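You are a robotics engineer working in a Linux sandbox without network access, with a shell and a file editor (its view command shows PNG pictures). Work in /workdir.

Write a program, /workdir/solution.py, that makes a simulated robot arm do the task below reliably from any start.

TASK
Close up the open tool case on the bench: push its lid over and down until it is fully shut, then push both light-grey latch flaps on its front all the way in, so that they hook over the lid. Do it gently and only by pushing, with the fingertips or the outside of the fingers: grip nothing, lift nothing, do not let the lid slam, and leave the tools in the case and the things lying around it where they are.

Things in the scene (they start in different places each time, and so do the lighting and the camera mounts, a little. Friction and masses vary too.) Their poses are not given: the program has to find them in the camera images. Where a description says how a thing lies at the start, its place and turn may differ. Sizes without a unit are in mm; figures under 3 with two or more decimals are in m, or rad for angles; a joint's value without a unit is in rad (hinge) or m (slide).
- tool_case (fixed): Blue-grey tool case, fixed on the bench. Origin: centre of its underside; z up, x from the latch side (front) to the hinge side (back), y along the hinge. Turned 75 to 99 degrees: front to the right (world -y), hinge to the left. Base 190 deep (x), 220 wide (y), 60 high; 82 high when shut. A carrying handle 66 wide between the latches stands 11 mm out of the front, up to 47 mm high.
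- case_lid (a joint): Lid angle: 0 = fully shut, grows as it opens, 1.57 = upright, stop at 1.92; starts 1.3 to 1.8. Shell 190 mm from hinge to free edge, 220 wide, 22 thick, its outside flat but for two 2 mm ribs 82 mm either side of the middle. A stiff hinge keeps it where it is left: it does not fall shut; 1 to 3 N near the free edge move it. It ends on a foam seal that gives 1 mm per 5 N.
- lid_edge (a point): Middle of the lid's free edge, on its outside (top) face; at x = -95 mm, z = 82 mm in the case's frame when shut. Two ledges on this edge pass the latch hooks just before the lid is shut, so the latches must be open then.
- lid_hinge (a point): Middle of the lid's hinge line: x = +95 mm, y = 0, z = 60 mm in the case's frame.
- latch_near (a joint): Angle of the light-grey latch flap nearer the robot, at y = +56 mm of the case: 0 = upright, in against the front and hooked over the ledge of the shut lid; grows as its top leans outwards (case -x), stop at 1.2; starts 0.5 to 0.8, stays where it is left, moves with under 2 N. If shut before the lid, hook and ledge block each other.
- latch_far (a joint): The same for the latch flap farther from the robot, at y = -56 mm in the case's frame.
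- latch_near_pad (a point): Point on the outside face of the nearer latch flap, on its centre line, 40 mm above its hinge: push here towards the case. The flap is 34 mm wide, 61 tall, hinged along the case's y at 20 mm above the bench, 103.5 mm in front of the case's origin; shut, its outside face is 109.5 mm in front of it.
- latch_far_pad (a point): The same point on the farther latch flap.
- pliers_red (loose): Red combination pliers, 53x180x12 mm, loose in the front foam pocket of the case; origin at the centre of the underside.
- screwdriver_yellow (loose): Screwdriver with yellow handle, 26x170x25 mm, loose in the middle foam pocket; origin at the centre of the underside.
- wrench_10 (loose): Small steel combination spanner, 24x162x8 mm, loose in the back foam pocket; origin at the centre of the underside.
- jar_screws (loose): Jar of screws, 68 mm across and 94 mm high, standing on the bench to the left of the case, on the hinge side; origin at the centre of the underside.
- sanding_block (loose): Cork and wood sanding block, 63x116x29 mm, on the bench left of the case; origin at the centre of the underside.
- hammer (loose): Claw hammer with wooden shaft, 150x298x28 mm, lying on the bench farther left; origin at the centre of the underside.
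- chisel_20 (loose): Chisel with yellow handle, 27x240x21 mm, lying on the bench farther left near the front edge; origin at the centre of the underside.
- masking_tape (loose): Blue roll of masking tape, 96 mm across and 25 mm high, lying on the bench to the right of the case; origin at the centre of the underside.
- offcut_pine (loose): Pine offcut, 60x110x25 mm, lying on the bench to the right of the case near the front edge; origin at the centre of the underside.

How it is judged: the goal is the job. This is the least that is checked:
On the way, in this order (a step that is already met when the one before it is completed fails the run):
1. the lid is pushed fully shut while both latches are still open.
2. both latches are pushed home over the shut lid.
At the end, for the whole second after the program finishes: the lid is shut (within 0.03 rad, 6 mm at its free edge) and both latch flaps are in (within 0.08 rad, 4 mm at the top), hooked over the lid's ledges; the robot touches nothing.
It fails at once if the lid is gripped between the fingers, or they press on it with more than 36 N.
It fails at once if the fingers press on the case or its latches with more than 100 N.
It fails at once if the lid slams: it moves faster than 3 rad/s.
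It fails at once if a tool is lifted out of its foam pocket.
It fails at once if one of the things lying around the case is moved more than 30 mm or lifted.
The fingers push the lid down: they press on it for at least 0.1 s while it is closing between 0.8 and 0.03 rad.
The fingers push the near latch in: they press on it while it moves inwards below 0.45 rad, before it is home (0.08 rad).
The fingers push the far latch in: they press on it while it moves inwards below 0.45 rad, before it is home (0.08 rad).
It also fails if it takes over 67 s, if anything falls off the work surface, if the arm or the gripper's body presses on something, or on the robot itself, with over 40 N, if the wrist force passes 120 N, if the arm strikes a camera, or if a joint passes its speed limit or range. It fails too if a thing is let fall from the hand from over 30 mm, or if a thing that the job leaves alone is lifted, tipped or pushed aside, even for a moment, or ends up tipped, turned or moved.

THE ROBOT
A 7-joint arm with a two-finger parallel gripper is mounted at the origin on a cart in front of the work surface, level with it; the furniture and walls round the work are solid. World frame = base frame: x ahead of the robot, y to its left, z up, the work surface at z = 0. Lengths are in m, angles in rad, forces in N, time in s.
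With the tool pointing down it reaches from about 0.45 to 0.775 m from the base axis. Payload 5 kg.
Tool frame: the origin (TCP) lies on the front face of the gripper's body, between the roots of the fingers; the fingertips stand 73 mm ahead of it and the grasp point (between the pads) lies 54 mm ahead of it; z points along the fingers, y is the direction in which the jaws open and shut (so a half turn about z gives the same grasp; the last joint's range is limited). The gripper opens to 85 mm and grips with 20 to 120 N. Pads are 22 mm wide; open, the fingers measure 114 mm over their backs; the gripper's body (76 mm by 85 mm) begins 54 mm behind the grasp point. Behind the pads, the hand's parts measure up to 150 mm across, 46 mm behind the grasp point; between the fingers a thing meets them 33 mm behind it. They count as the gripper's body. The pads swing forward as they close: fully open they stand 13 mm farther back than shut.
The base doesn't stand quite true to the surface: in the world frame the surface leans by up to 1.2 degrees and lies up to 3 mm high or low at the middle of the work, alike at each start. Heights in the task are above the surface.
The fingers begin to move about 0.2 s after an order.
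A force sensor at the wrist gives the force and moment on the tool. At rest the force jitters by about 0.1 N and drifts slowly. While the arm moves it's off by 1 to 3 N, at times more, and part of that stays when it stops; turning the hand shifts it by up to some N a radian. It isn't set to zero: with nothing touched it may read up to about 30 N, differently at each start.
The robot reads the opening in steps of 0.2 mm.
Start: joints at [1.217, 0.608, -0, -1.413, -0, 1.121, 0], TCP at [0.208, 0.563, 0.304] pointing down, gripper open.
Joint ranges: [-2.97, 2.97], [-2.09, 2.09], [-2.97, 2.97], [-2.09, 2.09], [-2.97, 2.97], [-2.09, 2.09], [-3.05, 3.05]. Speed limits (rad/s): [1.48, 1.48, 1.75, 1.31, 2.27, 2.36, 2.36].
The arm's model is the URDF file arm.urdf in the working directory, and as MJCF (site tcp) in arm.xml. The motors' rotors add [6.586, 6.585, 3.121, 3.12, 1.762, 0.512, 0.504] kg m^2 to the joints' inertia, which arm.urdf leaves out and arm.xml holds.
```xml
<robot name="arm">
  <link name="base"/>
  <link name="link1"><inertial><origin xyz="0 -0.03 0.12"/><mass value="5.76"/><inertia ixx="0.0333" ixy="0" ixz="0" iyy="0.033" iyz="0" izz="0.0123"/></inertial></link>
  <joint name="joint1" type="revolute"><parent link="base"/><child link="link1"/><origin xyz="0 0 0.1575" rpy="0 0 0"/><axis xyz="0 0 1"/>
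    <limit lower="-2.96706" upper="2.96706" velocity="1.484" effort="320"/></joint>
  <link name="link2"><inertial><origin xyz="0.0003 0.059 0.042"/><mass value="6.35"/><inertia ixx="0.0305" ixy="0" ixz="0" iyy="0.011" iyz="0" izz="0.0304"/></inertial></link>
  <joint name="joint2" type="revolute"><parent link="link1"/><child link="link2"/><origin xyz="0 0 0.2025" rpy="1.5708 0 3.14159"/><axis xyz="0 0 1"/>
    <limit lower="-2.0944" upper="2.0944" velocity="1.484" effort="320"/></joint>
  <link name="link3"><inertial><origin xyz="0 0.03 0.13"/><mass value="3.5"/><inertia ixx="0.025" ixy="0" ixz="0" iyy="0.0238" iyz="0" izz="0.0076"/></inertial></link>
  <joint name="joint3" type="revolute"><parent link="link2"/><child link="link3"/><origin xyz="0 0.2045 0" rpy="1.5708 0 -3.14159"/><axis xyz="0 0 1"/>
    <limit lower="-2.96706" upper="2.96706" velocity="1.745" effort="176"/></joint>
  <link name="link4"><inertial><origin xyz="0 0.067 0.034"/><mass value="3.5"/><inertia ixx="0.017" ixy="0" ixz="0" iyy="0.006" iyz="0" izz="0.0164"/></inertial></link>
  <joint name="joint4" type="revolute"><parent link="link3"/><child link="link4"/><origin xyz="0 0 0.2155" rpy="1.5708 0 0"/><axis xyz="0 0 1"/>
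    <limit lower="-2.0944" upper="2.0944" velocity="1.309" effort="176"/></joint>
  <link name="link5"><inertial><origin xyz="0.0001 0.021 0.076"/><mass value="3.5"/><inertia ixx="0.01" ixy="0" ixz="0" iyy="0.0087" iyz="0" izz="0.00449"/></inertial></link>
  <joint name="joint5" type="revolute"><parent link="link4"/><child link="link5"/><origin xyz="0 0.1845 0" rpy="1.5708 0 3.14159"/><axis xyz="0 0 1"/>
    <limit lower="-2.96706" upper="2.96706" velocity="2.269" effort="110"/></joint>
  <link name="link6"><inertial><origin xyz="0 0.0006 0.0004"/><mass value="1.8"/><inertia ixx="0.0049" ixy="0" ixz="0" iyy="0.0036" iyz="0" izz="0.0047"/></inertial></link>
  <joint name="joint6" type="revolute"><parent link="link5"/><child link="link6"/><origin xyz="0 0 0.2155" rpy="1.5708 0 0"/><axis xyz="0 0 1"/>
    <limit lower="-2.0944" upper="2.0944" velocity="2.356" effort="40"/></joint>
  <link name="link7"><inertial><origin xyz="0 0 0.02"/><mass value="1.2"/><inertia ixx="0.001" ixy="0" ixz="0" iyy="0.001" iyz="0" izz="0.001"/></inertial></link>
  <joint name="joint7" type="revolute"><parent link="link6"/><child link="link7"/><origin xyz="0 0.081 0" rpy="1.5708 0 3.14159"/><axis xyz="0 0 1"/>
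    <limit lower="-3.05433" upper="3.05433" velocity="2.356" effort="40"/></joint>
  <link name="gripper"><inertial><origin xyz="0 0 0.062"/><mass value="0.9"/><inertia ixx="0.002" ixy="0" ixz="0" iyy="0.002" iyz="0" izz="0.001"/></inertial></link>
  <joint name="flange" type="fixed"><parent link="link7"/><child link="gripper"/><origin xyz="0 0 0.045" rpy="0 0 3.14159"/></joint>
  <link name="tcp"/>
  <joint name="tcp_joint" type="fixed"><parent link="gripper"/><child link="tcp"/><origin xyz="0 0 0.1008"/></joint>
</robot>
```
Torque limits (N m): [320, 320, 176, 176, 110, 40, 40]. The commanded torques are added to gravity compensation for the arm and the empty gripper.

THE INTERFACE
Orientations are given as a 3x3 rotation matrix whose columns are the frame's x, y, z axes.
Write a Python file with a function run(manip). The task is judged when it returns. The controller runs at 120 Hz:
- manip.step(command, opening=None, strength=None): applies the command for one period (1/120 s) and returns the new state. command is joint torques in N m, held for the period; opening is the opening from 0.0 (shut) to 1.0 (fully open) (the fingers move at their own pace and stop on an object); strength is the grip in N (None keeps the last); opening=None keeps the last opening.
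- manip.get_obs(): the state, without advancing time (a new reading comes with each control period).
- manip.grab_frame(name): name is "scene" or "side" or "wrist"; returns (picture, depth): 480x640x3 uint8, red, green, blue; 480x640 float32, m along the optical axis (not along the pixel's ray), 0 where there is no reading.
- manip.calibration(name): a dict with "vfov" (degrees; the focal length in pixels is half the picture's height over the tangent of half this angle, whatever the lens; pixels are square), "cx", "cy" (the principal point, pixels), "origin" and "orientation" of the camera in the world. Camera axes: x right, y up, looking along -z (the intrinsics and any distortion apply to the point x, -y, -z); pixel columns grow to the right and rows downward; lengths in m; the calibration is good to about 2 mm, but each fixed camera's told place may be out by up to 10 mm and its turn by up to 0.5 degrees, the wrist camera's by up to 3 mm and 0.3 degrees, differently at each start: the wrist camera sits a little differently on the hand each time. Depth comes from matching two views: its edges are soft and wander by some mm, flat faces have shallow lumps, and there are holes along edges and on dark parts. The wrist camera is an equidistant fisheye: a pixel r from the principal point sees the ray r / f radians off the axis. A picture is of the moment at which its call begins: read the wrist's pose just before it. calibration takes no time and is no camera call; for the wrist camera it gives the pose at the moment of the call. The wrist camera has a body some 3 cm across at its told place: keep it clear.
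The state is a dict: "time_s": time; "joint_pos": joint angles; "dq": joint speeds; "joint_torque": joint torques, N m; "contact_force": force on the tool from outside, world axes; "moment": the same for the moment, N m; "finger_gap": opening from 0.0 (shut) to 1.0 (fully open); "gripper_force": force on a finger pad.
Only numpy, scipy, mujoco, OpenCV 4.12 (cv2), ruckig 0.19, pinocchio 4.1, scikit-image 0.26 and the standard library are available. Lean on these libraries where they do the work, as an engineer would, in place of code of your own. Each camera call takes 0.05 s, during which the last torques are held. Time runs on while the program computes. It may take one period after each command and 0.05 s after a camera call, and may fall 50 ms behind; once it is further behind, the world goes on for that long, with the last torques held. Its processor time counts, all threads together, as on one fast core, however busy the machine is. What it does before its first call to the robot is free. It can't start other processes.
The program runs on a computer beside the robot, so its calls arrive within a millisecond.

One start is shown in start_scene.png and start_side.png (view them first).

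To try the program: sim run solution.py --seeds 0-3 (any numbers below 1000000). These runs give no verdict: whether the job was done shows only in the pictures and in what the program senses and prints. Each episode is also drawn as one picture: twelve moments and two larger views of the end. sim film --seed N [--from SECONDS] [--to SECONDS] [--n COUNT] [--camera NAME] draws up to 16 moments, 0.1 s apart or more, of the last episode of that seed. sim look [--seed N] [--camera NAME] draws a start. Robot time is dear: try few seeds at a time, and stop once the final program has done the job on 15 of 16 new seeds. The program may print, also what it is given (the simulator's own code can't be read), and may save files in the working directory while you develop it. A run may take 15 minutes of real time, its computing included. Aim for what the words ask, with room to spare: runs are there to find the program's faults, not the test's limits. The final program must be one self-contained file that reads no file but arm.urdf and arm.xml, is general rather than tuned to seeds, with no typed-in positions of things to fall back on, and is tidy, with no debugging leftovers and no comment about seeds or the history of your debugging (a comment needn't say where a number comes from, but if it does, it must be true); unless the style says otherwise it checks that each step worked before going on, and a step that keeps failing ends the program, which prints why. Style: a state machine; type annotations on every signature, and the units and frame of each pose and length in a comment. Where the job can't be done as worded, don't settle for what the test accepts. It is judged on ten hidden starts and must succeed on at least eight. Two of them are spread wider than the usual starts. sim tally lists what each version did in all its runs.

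View /workdir/start_scene.png

View /workdir/start_side.png

```bash
cd /workdir; ls -la; cat arm.xml; sim --help; nproc; python -V
```

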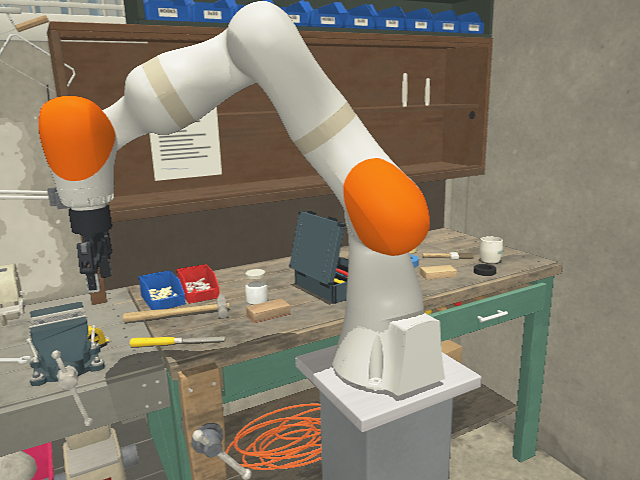

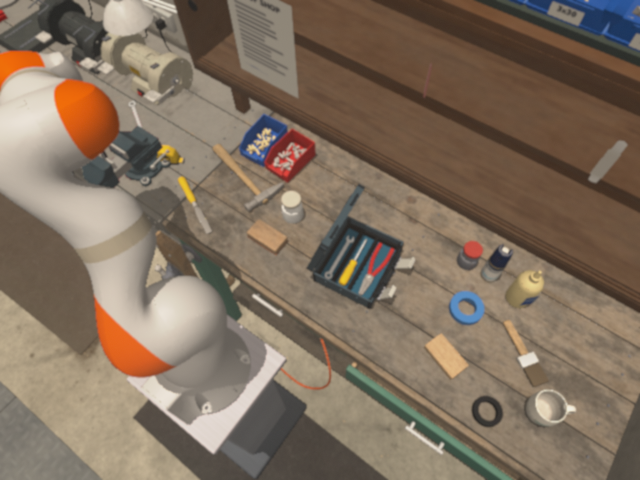

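```text
total 828
drwxr-xr-x  3 agent agent   4096 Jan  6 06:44 .
drwxr-xr-x 23 root  root    4096 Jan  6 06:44 ..
-rw-r--r--  1 agent agent   3293 Jan  1  1970 arm.urdf
-rw-r--r--  1 agent agent   2247 Jan  1  1970 arm.xml
drwxr-xr-x  2 agent agent   4096 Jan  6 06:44 pics
-rw-r--r--  1 agent agent 433655 Jan  1  1970 start_scene.png
-rw-r--r--  1 agent agent 392107 Jan  1  1970 start_side.png
<mujoco model="arm">
  <compiler angle="radian" eulerseq="XYZ"/>
  <worldbody>
    <body name="link1" pos="0 0 0.1575" euler="0 0 0">
      <joint name="joint1" axis="0 0 1" range="-2.96706 2.96706" armature="6.59"/>
      <inertial pos="0 -0.03 0.12" mass="5.76" fullinertia="0.0333 0.033 0.0123 0 0 0"/>
      <body name="link2" pos="0 0 0.2025" euler="1.5708 0 3.14159">
        <joint name="joint2" axis="0 0 1" range="-2.0944 2.0944" armature="6.58"/>
        <inertial pos="0.0003 0.059 0.042" mass="6.35" fullinertia="0.0305 0.011 0.0304 0 0 0"/>
        <body name="link3" pos="0 0.2045 0" euler="1.5708 0 -3.14159">
          <joint name="joint3" axis="0 0 1" range="-2.96706 2.96706" armature="3.12"/>
          <inertial pos="0 0.03 0.13" mass="3.5" fullinertia="0.025 0.0238 0.0076 0 0 0"/>
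          <body name="link4" pos="0 0 0.2155" euler="1.5708 0 0">
            <joint name="joint4" axis="0 0 1" range="-2.0944 2.0944" armature="3.12"/>
            <inertial pos="0 0.067 0.034" mass="3.5" fullinertia="0.017 0.006 0.0164 0 0 0"/>
            <body name="link5" pos="0 0.1845 0" euler="1.5708 0 3.14159">
              <joint name="joint5" axis="0 0 1" range="-2.96706 2.96706" armature="1.76"/>
              <inertial pos="0.0001 0.021 0.076" mass="3.5" fullinertia="0.01 0.0087 0.00449 0 0 0"/>
              <body name="link6" pos="0 0 0.2155" euler="1.5708 0 0">
                <joint name="joint6" axis="0 0 1" range="-2.0944 2.0944" armature="0.512"/>
                <inertial pos="0 0.0006 0.0004" mass="1.8" fullinertia="0.0049 0.0036 0.0047 0 0 0"/>
                <body name="link7" pos="0 0.081 0" euler="1.5708 0 3.14159">
                  <joint name="joint7" axis="0 0 1" range="-3.05433 3.05433" armature="0.504"/>
                  <inertial pos="0 0 0.02" mass="1.2" fullinertia="0.001 0.001 0.001 0 0 0"/>
                  <body name="gripper" pos="0 0 0.045" euler="0 0 3.14159">
                    <inertial pos="0 0 0.062" mass="0.9" diaginertia="0.002 0.002 0.001"/>
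                    <site name="tcp" pos="0 0 0.1008"/>
                  </body>
                </body>
              </body>
            </body>
          </body>
        </body>
      </body>
    </body>
  </worldbody>
</mujoco>usage: sim [-h] {run,look,film,tally} ...

positional arguments:
  {run,look,film,tally}

options:
  -h, --help            show this help message and exit
4
Python 3.13.15
```

```bash
cd /workdir; for c in run look film tally; do sim $c --help; done; sim look --seed 0 --camera wrist; sim look --seed 1 --camera side;  sim look --seed 2 --camera side; ls pics
```

```text
usage: sim run [-h] [--seeds SEEDS] [--film] program

positional arguments:
  program

options:
  -h, --help     show this help message and exit
  --seeds SEEDS
  --film
usage: sim look [-h] [--seed SEED] [--camera CAMERA]

options:
  -h, --help       show this help message and exit
  --seed SEED
  --camera CAMERA
usage: sim film [-h] [--seed SEED] [--from START] [--to STOP] [--n N]
                [--camera CAMERA]

options:
  -h, --help       show this help message and exit
  --seed SEED
  --from START
  --to STOP
  --n N
  --camera CAMERA
usage: sim tally [-h] [program]

positional arguments:
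  program

options:
  -h, --help  show this help message and exit
picture: /workdir/pics/look_1.png
picture: /workdir/pics/look_2.png
picture: /workdir/pics/look_3.png
look_1.png
look_2.png
look_3.png
```

View /workdir/pics/look_1.png

View /workdir/pics/look_2.png

View /workdir/pics/look_3.png

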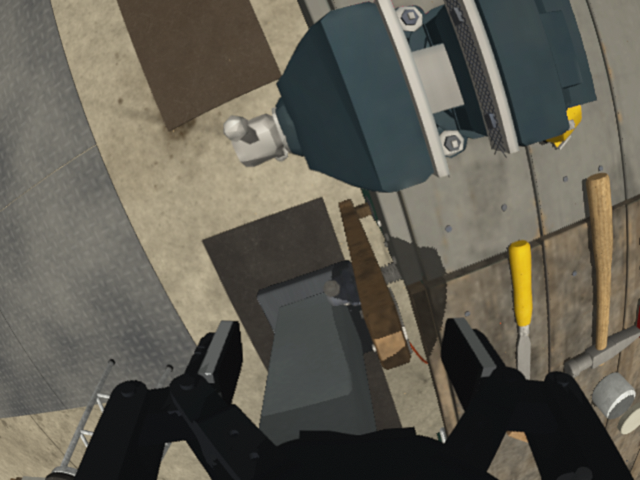

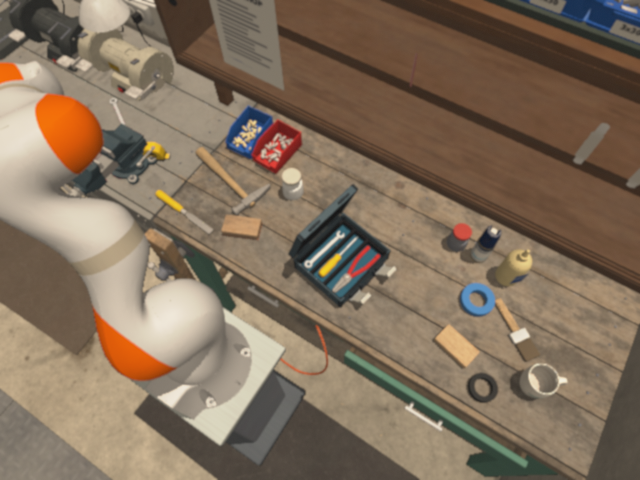

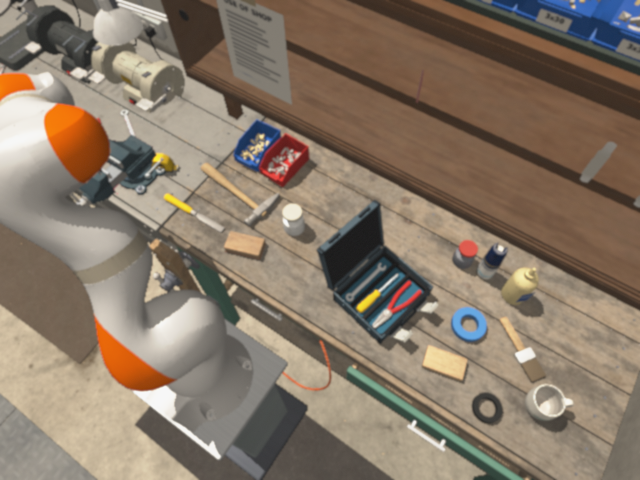

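```bash
cd /workdir; mkdir -p data; cat > probe0.py <<'E'
import numpy as np, pickle, time
def run(manip):
    d={}
    o=manip.get_obs(); print(o)
    for n in ["scene","side","wrist"]:
        c=manip.calibration(n); print(n,c)
        d[n]=(c,)+tuple(manip.grab_frame(n))
    d['obs']=o
    pickle.dump(d,open(f'/workdir/data/p0_{int(time.time()*10)}.pkl','wb'))
E
sim run probe0.py --seeds 0-1; ls data pics
```

```text
seed 0: ran (1.45 s)
  peaks (forces smoothed over 0.04 s; joint_speed as a share of its limit): {'wrist_N': 0.41, 'joint_speed': 0.01}
  printed:
    {'time_s': 0.0, 'joint_pos': array([ 1.21697606e+00,  6.08332259e-01,  6.53946739e-05, -1.41359527e+00,
            1.93468937e-05,  1.12052499e+00,  5.27691535e-05]), 'dq': array([-1.38435729e-03, -5.73580716e-04, -1.14106393e-03, -4.58314043e-05,
            6.49215407e-04,  2.12225474e-03,  2.11614688e-04]), 'joint_torque': array([-4.33275093e-01, -5.84232462e+01, -6.88941645e-01,  2.37991189e+01,
           -6.59532300e-01,  2.09551416e-02,  9.98366818e-03]), 'contact_force': array([  6.92471264,  13.36411515, -22.38838898]), 'moment': array([ 0.32725223, -0.41185125, -0.14593239]), 'gripper_force': 0.0, 'finger_gap': 0.9998009367681499}
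    scene {'vfov': 50.18120534284081, 'cx': 322.0102850655836, 'cy': 239.5218180391311, 'origin': array([-0.87128141,  0.62314713,  0.6187376 ]), 'orientation': array([[-0.50343867,  0.24116183, -0.829693  ],
           [-0.86337244, -0.17789253,  0.47216764],
           [-0.03372738,  0.95404152,  0.29777046]])}
    side {'vfov': 53.20977789844363, 'cx': 325.3792931255198, 'cy': 236.65742624224168, 'origin': array([-0.08074898, -0.45706366,  1.31218191]), 'orientation': array([[ 0.52359099,  0.75486529, -0.39500743],
           [-0.85158901,  0.44984694, -0.26913543],
           [-0.02546811,  0.47730088,  0.87837079]])}
    wrist {'vfov': 65.70646984690485, 'cx': 320.13435933428127, 'cy': 243.7215159788262, 'origin': array([0.22959553, 0.64552934, 0.37326488]), 'orientation': array([[ 0.93790313,  0.32735464,  0.11478958],
           [-0.34689568,  0.88606093,  0.30750516],
           [-0.00104732, -0.32823006,  0.94459723]])}
seed 1: ran (1.45 s)
  peaks (forces smoothed over 0.04 s; joint_speed as a share of its limit): {'wrist_N': 0.41, 'joint_speed': 0.01}
  printed:
    {'time_s': 0.0, 'joint_pos': array([ 1.21700997e+00,  6.08363332e-01,  1.81100443e-05, -1.41362902e+00,
            2.89248612e-05,  1.12061468e+00, -1.42481062e-05]), 'dq': array([-1.18326216e-03, -6.28710929e-05,  1.48261258e-03,  1.14383751e-03,
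            8.21836820e-04,  1.07841403e-03,  6.05596698e-04]), 'joint_torque': array([-4.31815174e-01, -5.84123831e+01, -6.83719318e-01,  2.38120503e+01,
           -6.49855515e-01,  2.51273645e-02,  9.81357996e-03]), 'contact_force': array([  2.00528272, -12.70131686,  -5.77209434]), 'moment': array([-0.13973555,  0.04206711, -0.15241072]), 'gripper_force': 0.0, 'finger_gap': 0.9998009367681499}
    scene {'vfov': 50.18120534284081, 'cx': 322.0102850655836, 'cy': 239.5218180391311, 'origin': array([-0.85338511,  0.64270965,  0.61765376]), 'orientation': array([[-0.48012476,  0.25365186, -0.83972671],
           [-0.87711542, -0.15213001,  0.45554912],
           [-0.01219675,  0.95525766,  0.29552334]])}
    side {'vfov': 53.20977789844363, 'cx': 325.3792931255198, 'cy': 236.65742624224168, 'origin': array([-0.06294398, -0.45268373,  1.3358189 ]), 'orientation': array([[ 0.53026682,  0.75917535, -0.37745184],
           [-0.84771586,  0.46742281, -0.25078623],
           [-0.01396112,  0.45295553,  0.89142379]])}
    wrist {'vfov': 65.70646984690485, 'cx': 320.13435933428127, 'cy': 243.7215159788262, 'origin': array([0.22959536, 0.64552935, 0.37326407]), 'orientation': array([[ 0.93790313,  0.32735464,  0.11478958],
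           [-0.34689568,  0.88606093,  0.30750516],
           [-0.00104732, -0.32823006,  0.94459723]])}
2 run
data:
p0_17992179082.pkl
p0_17992179083.pkl

pics:
look_1.png
look_2.png
look_3.png
```

```bash
cd /workdir; python -c "import matplotlib; print(matplotlib.__version__)"; cat > vis.py <<'E'
import numpy as np, pickle, cv2, glob
def cloud(c,depth,fish=False):
    f=240/np.tan(np.radians(c['vfov'])/2)
    u,v=np.meshgrid(np.arange(640),np.arange(480))
    x=(u-c['cx'])/f; y=(v-c['cy'])/f
    if fish:
        r=np.hypot(x,y)+1e-9; s=np.tan(r)/r; x=x*s;y=y*s
    p=np.stack([x*depth,-y*depth,-depth],-1)
    return p@c['orientation'].T+c['origin']
def top(P,rgb,ok,x0=.2,x1=1.2,y0=-.7,y1=.7,res=.002,zmax=.6):
    W=int((y1-y0)/res);H=int((x1-x0)/res)
    P=P[ok];C=rgb[ok]
    m=(P[:,0]>x0)&(P[:,0]<x1)&(P[:,1]>y0)&(P[:,1]<y1)&(P[:,2]<zmax)
    P=P[m];C=C[m];o=np.argsort(P[:,2]);P=P[o];C=C[o]
    i=((x1-P[:,0])/res).astype(int).clip(0,H-1);j=((y1-P[:,1])/res).astype(int).clip(0,W-1)
    a=np.zeros((H,W,3),np.uint8);a[i,j]=C[:,::-1]
    b=np.zeros((H,W,3),np.uint8);b[i,j]=cv2.applyColorMap(((P[:,2]+.03)/.33*255).clip(0,255).astype(np.uint8)[:,None],cv2.COLORMAP_TURBO)[:,0]
    return a,b
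E
python - <<'E'
from vis import *
rows=[]
for f in sorted(glob.glob('data/p0*')):
    d=pickle.load(open(f,'rb'))
    c,rgb,dep=d['side'];P=cloud(c,dep)
    rows.append(np.hstack(top(P,rgb,dep>0)))
    c,rgb,dep=d['scene'];Q=cloud(c,dep)
    for z in np.arange(0.05,.9,.08):
        m=(dep>0)&(abs(Q[...,2]-z)<.04)&(abs(Q[...,1])<.4)&(Q[...,0]>.7)
        if m.sum(): print(round(z,2),np.percentile(Q[m][:,0],[1,10,50]).round(3))
cv2.imwrite('pics/a.png',np.vstack(rows))
E
```

View /workdir/pics/a.png

```text
0.05 [0.706 0.752 0.871]
0.13 [0.86  0.868 0.876]
0.21 [0.83  0.862 0.875]
0.29 [0.705 0.746 0.861]
0.37 [0.795 0.874 0.884]
0.45 [0.781 0.877 0.887]
0.53 [0.702 0.72  0.878]
0.61 [0.782 0.867 0.887]
0.69 [0.856 0.876 0.885]
0.77 [0.705 0.86  0.885]
0.85 [0.7   0.704 0.792]
0.05 [0.706 0.744 0.864]
0.13 [0.852 0.86  0.868]
0.21 [0.809 0.851 0.866]
0.29 [0.704 0.74  0.859]
0.37 [0.841 0.87  0.88 ]
0.45 [0.836 0.871 0.881]
0.53 [0.702 0.721 0.873]
0.61 [0.742 0.856 0.878]
0.69 [0.833 0.87  0.882]
0.77 [0.707 0.793 0.879]
0.85 [0.701 0.724 0.856]
Traceback (most recent call last):
  File "<string>", line 1, in <module>
    import matplotlib; print(matplotlib.__version__)
    ^^^^^^^^^^^^^^^^^
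ModuleNotFoundError: No module named 'matplotlib'
```

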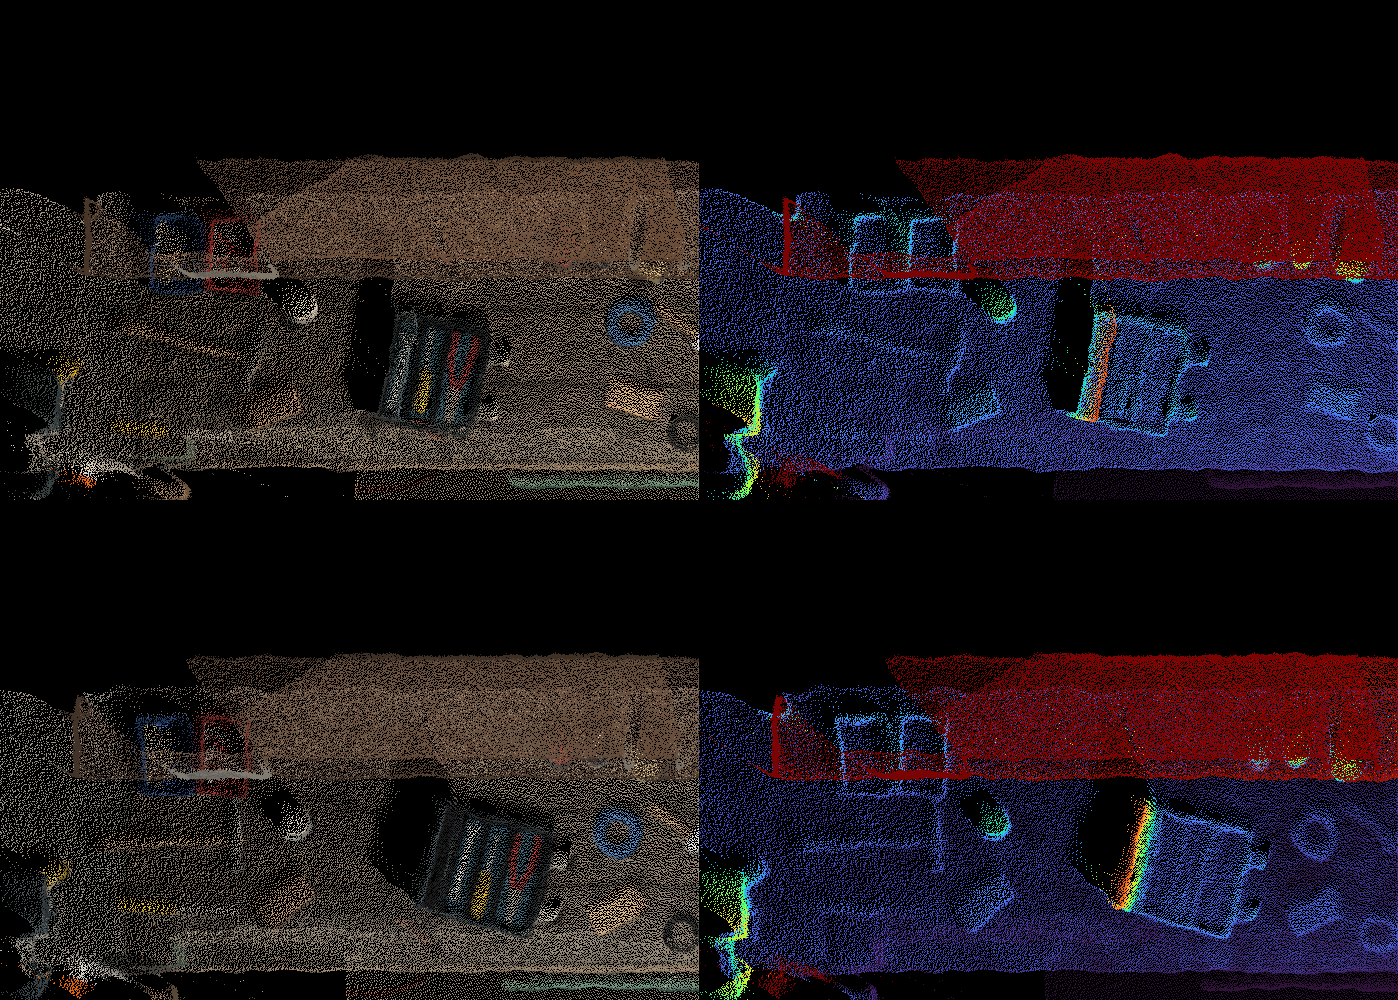

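```bash
cd /workdir; for s in 3 4 5 6 7 8 9 10 11 12 13 14; do sim look --seed $s --camera side; done >/dev/null; python - <<'E'
from vis import *
ims=[cv2.imread(f'pics/look_{i}.png')[140:400,220:560] for i in range(4,16)]
cv2.imwrite('pics/a.png',np.vstack([np.hstack(ims[i*4:i*4+4]) for i in range(3)]))
d=pickle.load(open(sorted(glob.glob('data/p0*'))[0],'rb'))
im=np.zeros((1000,1000,3),np.uint8)
for n in ['side','scene']:
    c,rgb,dep=d[n];P=cloud(c,dep);m=(dep>0)&(P[...,1]<.45)&(P[...,1]>-.7)
    p=P[m];i=((.95-p[:,2])*1000).astype(int);j=(p[:,0]*1000).astype(int);k=(i>=0)&(i<1000)&(j>=0)&(j<1000)
    im[i[k],j[k]]=(0,255,255) if n=='side' else (255,128,0)
im[50::100]=80;im[:,::100]=80
cv2.imwrite('pics/b.png',im)
E
```

View /workdir/pics/a.png

View /workdir/pics/b.png

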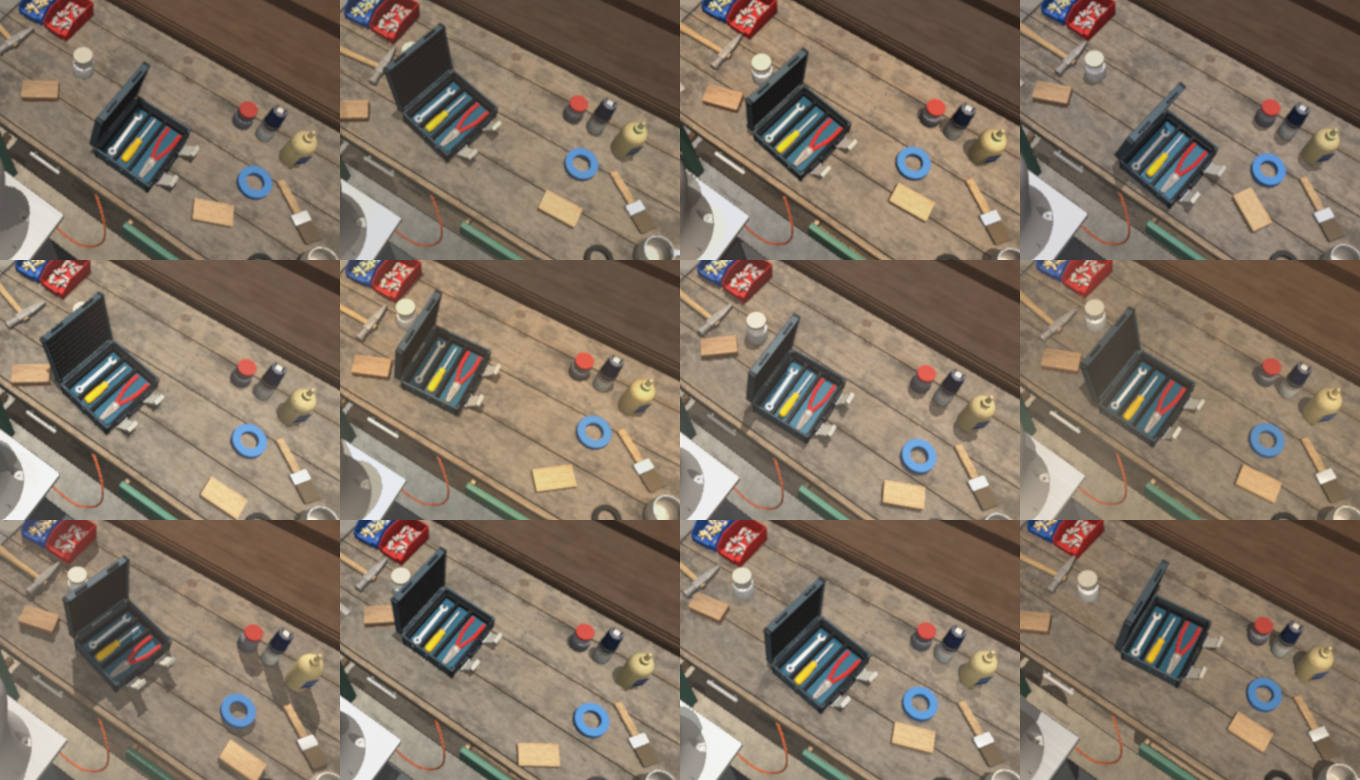

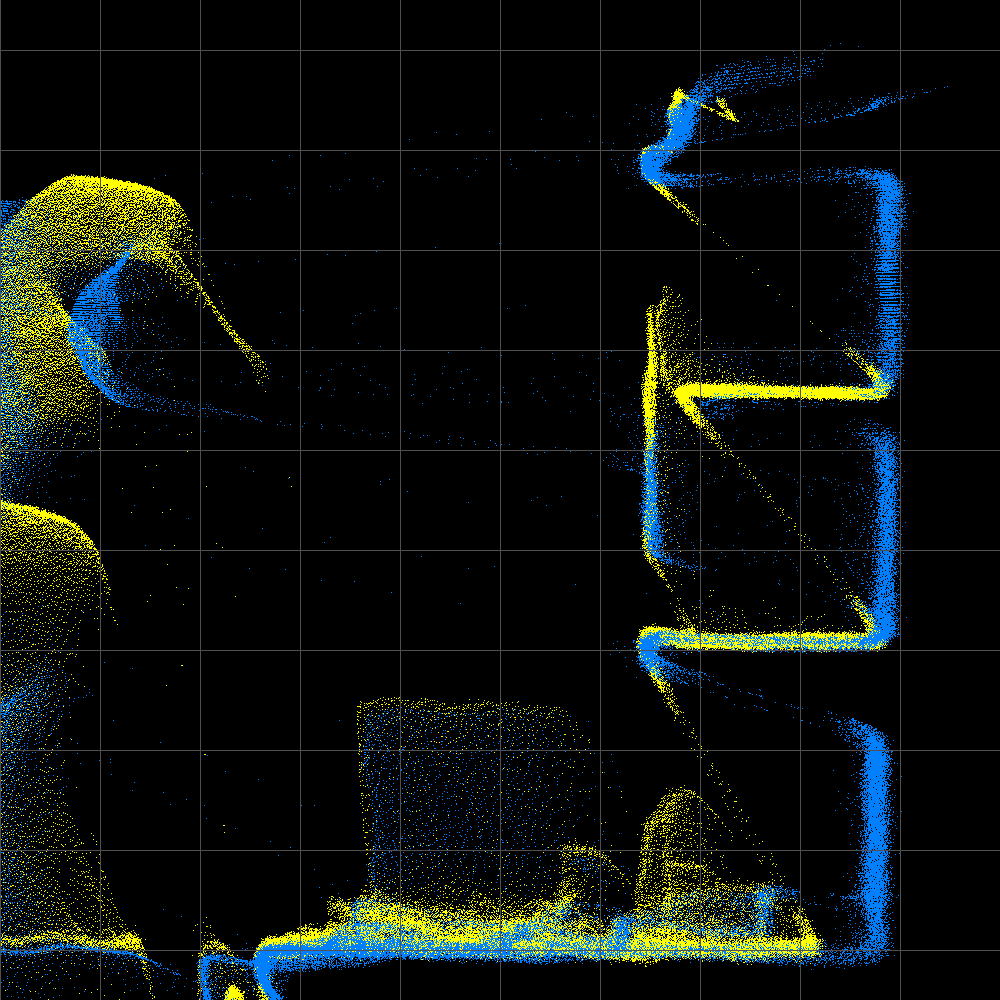

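```bash
cd /workdir; cat > probe1.py <<'E'
import numpy as np, pickle, time, mujoco, cv2
from scipy.spatial.transform import Rotation as Rot
from scipy import ndimage
DT=1/120
m=mujoco.MjModel.from_xml_path('arm.xml'); m.opt.gravity[:]=0; d=mujoco.MjData(m)
def fk(q):
    d.qpos[:]=q; mujoco.mj_kinematics(m,d); mujoco.mj_comPos(m,d)
    R=d.site_xmat[0].reshape(3,3).copy(); return d.site_xpos[0]+.073*R[:,2],R
def ik(p,R,q,n=60):
    q=q.copy();J=np.zeros((6,7))
    for _ in range(n):
        pp,RR=fk(q); mujoco.mj_jac(m,d,J[:3],J[3:],pp,m.site_bodyid[0])
        e=np.r_[p-pp,Rot.from_matrix(R@RR.T).as_rotvec()]
        K=J[:,[0,1,3,4,5,6]]
        s=K.T@np.linalg.solve(K@K.T+1e-5*np.eye(6),e); s*=min(1,.3/(abs(s).max()+1e-9))
        q[[0,1,3,4,5,6]]+=s
    return q
def cloud(c,depth,fish=False):
    f=240/np.tan(np.radians(c['vfov'])/2)
    u,v=np.meshgrid(np.arange(640),np.arange(480))
    x=(u-c['cx'])/f; y=(v-c['cy'])/f
    return np.stack([x*depth,-y*depth,-depth],-1)@c['orientation'].T+c['origin']
def run(manip):
    log=[];out={}
    def step(qd,vd,ad,op=0.):
        o=manip.get_obs();d.qpos[:]=o['joint_pos'];d.qvel[:]=o['dq']
        d.qacc[:]=ad+28**2*(qd-o['joint_pos'])+50*(vd-o['dq'])
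        mujoco.mj_kinematics(m,d); mujoco.mj_comPos(m,d); mujoco.mj_comVel(m,d)
        t=np.zeros(7); mujoco.mj_rne(m,d,1,t); t+=m.dof_armature*d.qacc
        o=manip.step(np.clip(t,-100,100),op); log.append(np.r_[o['time_s'],qd,o['joint_pos'],o['contact_force'],t,vd])
    def move(q1):
        q0=manip.get_obs()['joint_pos'];T=max(1.,(abs(q1-q0)/np.array([1.48,1.48,1.75,1.31,2.27,2.36,2.36])).max()*1.875/.6)
        for t in np.arange(0,T+.3,DT):
            s=min(t/T,1); step(q0+(q1-q0)*(10*s**3-15*s**4+6*s**5),(q1-q0)*30*s*s*(1-s)**2/T,(q1-q0)*60*s*(1-s)*(1-2*s)/T/T)
    for n in ['side','scene']:
        out[n]=(manip.calibration(n),)+tuple(manip.grab_frame(n))
    c,_,dep=out['side'];P=cloud(c,dep)[dep>0]
    k=(P[:,0]>.3)&(P[:,0]<.62)&(P[:,1]<.15)&(P[:,1]>-.5)&(P[:,2]>.2)&(P[:,2]<.28)
    e=np.median(P[k],0);print(e)
    q=manip.get_obs()['joint_pos'];p,R=fk(q);w=manip.calibration('wrist')
    print(R.round(3),R.T@(w['origin']-p),(R.T@w['orientation']).round(3))
    sg=np.sign((R.T@(w['origin']-p))[0])
    q=ik(p+[0,0,.12],R,q);move(q)
    def ori(a):
        z=np.array([0,-np.sin(a),-np.cos(a)]);x=sg*np.array([0,np.cos(a),-np.sin(a)]);return np.c_[x,np.cross(z,x),z]
    q[0]=0;q[6]=-1.5
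    for i,(dy,z,a) in enumerate([(.02,.36,0.),(-.12,.36,-.2),(-.27,.30,-.6)]):
        q=ik(np.array([.47,e[1]+dy,z]),ori(a),q);print(q.round(2));move(q)
        manip.step(np.zeros(7))
        out[f'w{i}']=(manip.calibration('wrist'),)+tuple(manip.grab_frame('wrist'))
        if i==0:
            for _ in range(60): o=manip.step(np.zeros(7))
            print('drift',(o['joint_pos']-q).round(4))
    out['log']=np.array(log)
    pickle.dump(out,open(f'/workdir/data/p1_{e[1]:.3f}.pkl','wb'))
E
sim run probe1.py --seeds 3-4; ls data pics
```

```text
seed 3: ran (9.99 s)
  peaks (forces smoothed over 0.04 s; joint_speed as a share of its limit): {'wrist_N': 2.17, 'joint_speed': 0.6}
  printed:
    [ 0.44286121 -0.14610751  0.23871061]
    [[ 0.346  0.938 -0.   ]
     [ 0.938 -0.346 -0.001]
     [-0.001 -0.    -1.   ]] [ 0.08522743 -0.00828413 -0.14289464] [[-0.     0.945  0.327]
     [ 1.     0.     0.001]
     [ 0.001  0.327 -0.945]]
    [-0.26  0.24 -0.   -1.6   0.    1.3  -1.83]
    drift [-0.0003  0.0005  0.0002 -0.0001 -0.0004  0.0001 -0.0002]
    [-0.61  0.45 -0.   -1.34  0.16  1.47 -2.2 ]
    [-0.89  1.   -0.   -0.68  0.39  1.93 -2.41]
seed 4: ran (8.65 s)
  peaks (forces smoothed over 0.04 s; joint_speed as a share of its limit): {'wrist_N': 2.86, 'joint_speed': 0.6}
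  printed:
    [0.49763394 0.02509106 0.22466808]
    [[ 0.346  0.938 -0.   ]
     [ 0.938 -0.346 -0.001]
     [-0.001 -0.    -1.   ]] [ 0.08521936 -0.00824962 -0.14290661] [[-0.     0.945  0.327]
     [ 1.     0.     0.001]
     [ 0.001  0.327 -0.945]]
    [ 0.1   0.21 -0.   -1.64 -0.    1.29 -1.48]
    drift [ 0.0004 -0.0001 -0.0001 -0.0001  0.0001 -0.0002  0.0005]
    [-0.32  0.27 -0.   -1.59  0.19  1.36 -1.94]
    [-0.72  0.65 -0.   -1.3   0.44  1.62 -2.37]
seed 3 drawn, picture: /workdir/pics/film_4_3.png
seed 4 drawn, picture: /workdir/pics/film_4_4.png
2 run
data:
p0_17992179082.pkl
p0_17992179083.pkl
p1_-0.146.pkl
p1_0.025.pkl

pics:
a.png
b.png
film_4_3.png
film_4_4.png
look_1.png
look_10.png
look_11.png
look_12.png
look_13.png
look_14.png
look_15.png
look_2.png
look_3.png
look_4.png
look_5.png
look_6.png
look_7.png
look_8.png
look_9.png
```

```bash
cd /workdir; python - <<'E'
from vis import *
np.set_printoptions(precision=4,suppress=True,linewidth=150)
rows=[];r2=[]
for f in sorted(glob.glob('data/p1*')):
    d=pickle.load(open(f,'rb'))
    L=d['log'];print(abs(L[:,1:8]-L[:,8:15]).max(0), (L[:,1:8]-L[:,8:15])[-1], L[:,15:18].std(0))
    a=[];b=[];t=[]
    for i in range(3):
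        c,rgb,dep=d[f'w{i}'];P=cloud(c,dep,True)
        a.append(rgb[...,::-1]);h=cv2.applyColorMap(((P[...,2]+.03)/.3*255).clip(0,255).astype(np.uint8),cv2.COLORMAP_TURBO);h[dep==0]=0;b.append(h)
        t.append(top(P,rgb,dep>0,.25,.7,-.5,.15,.001,.28)[1])
    rows+= [np.hstack(a),np.hstack(b)];r2.append(np.hstack(t))
cv2.imwrite('pics/a.png',np.vstack(rows));cv2.imwrite('pics/b.png',np.vstack(r2))
E
```

View /workdir/pics/a.png

View /workdir/pics/b.png

View /workdir/pics/film_4_3.png

```text
[0.0071 0.0053 0.0002 0.0063 0.0025 0.0042 0.0085] [ 0.0001  0.      0.      0.      0.0001  0.     -0.    ] [0.5942 0.9379 0.6078]
[0.0071 0.0059 0.0002 0.0044 0.0037 0.0039 0.009 ] [-0.      0.     -0.      0.     -0.0001  0.      0.    ] [0.6341 1.1229 0.7096]
```

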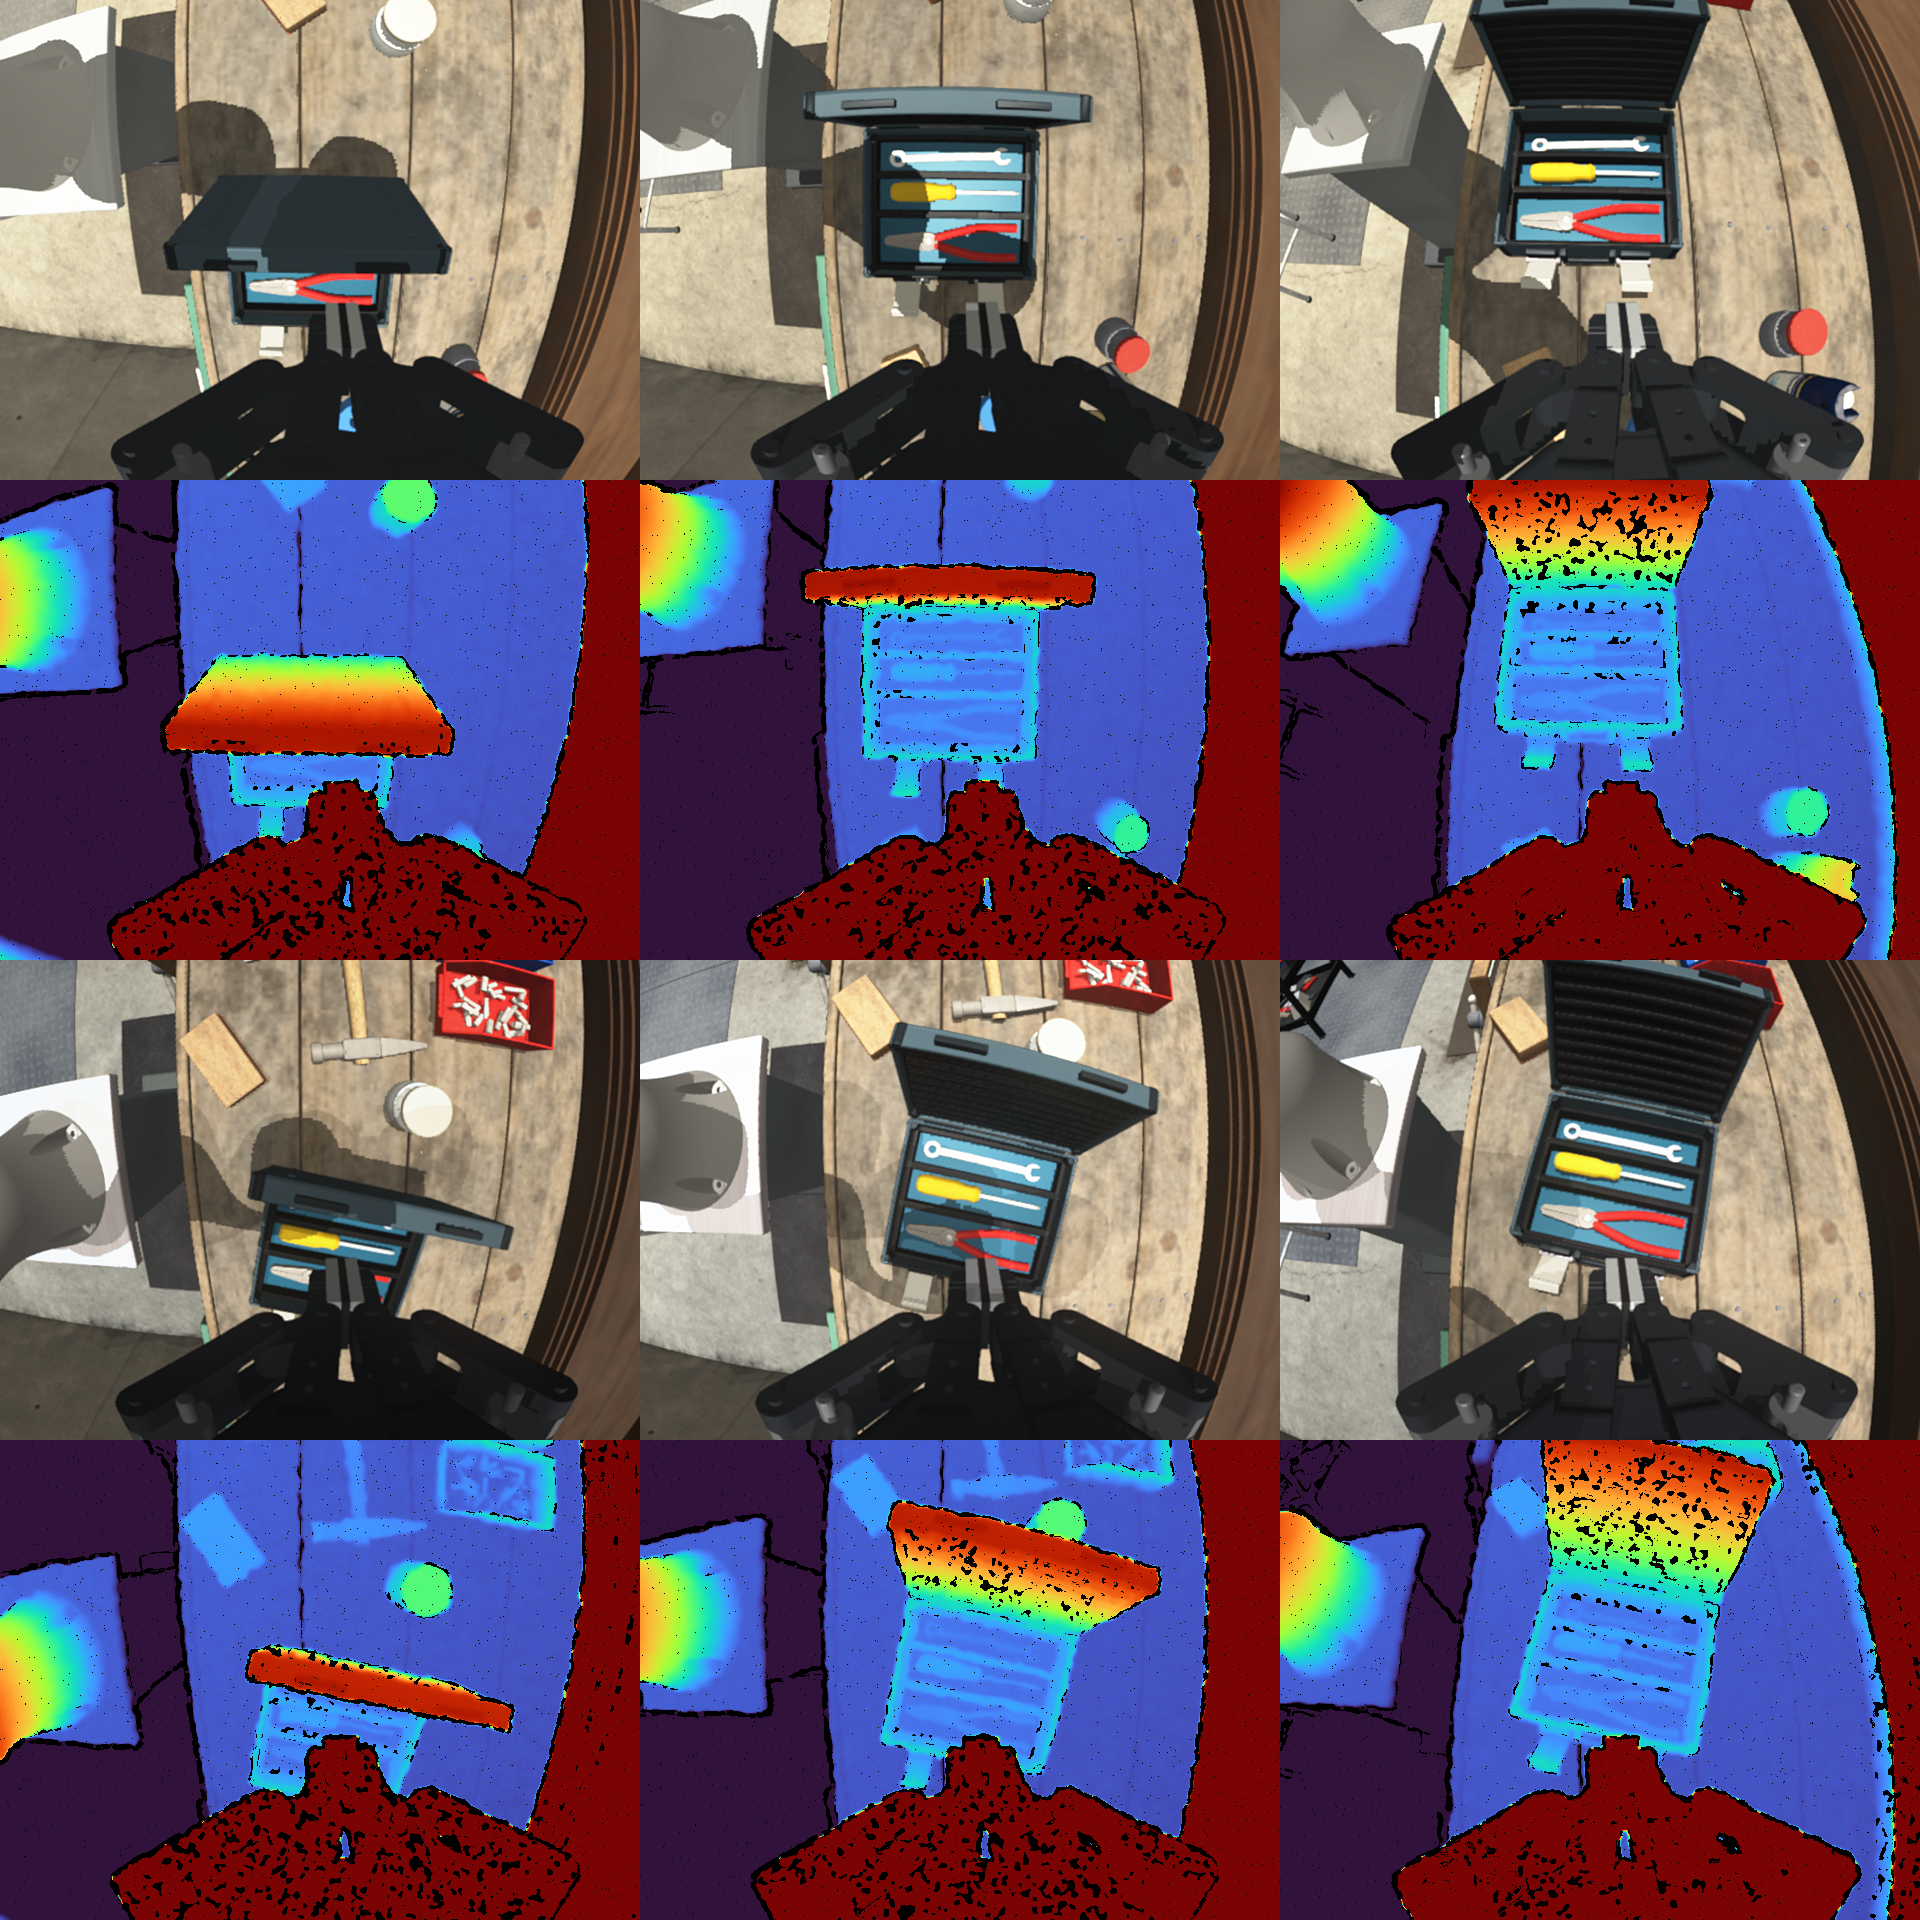

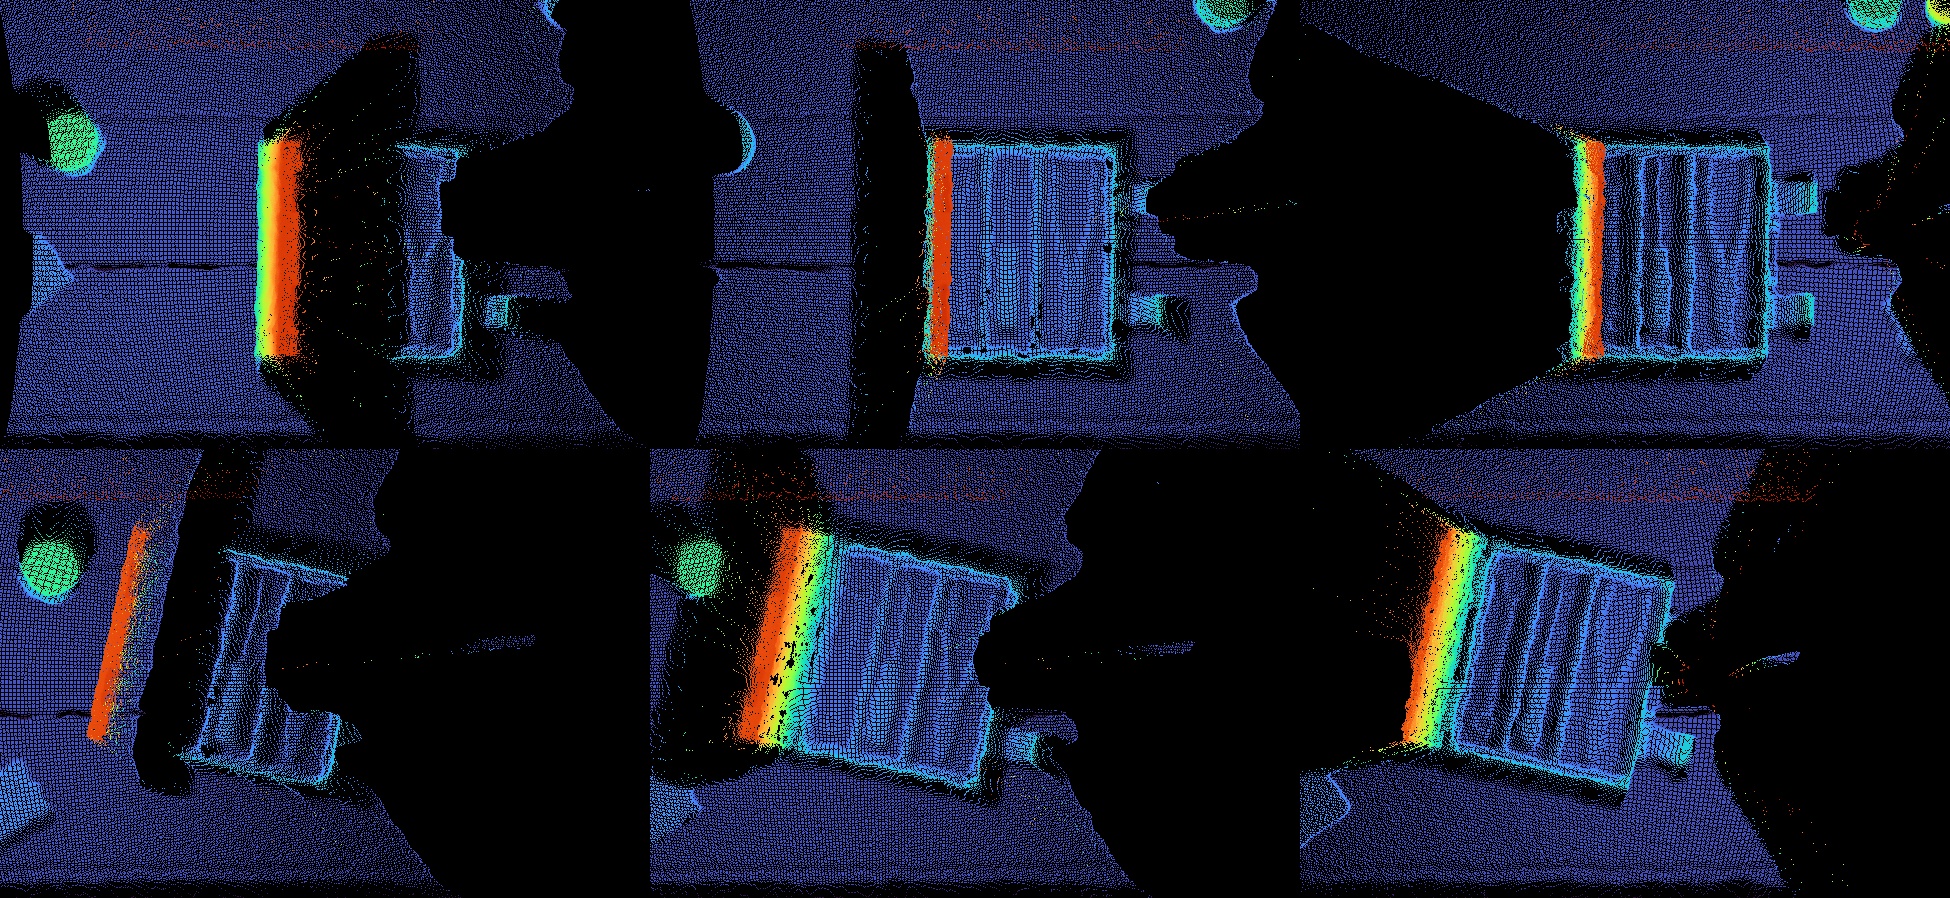

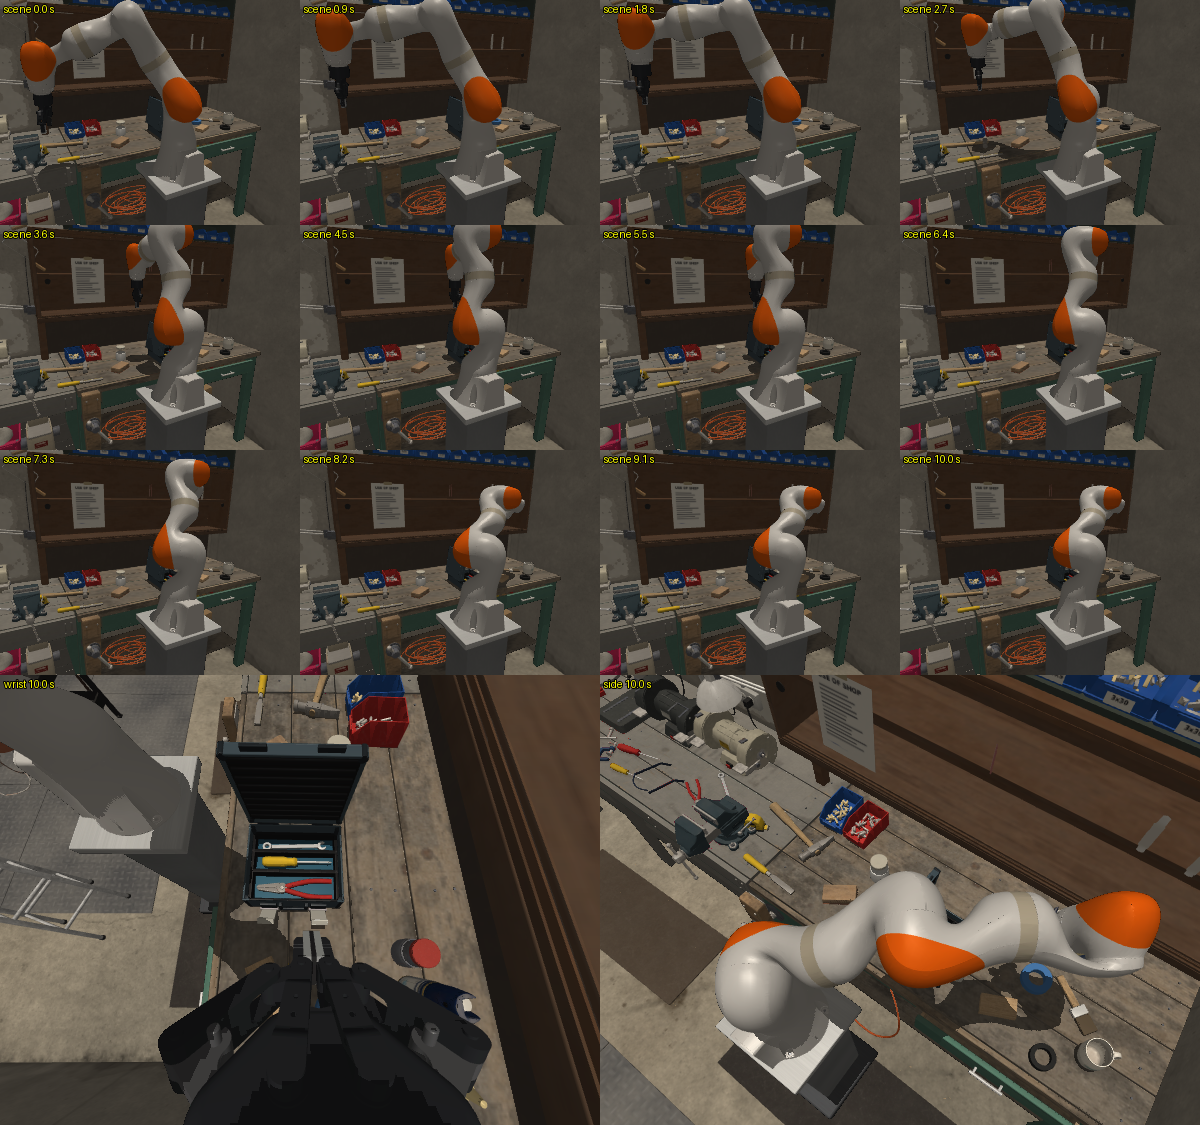

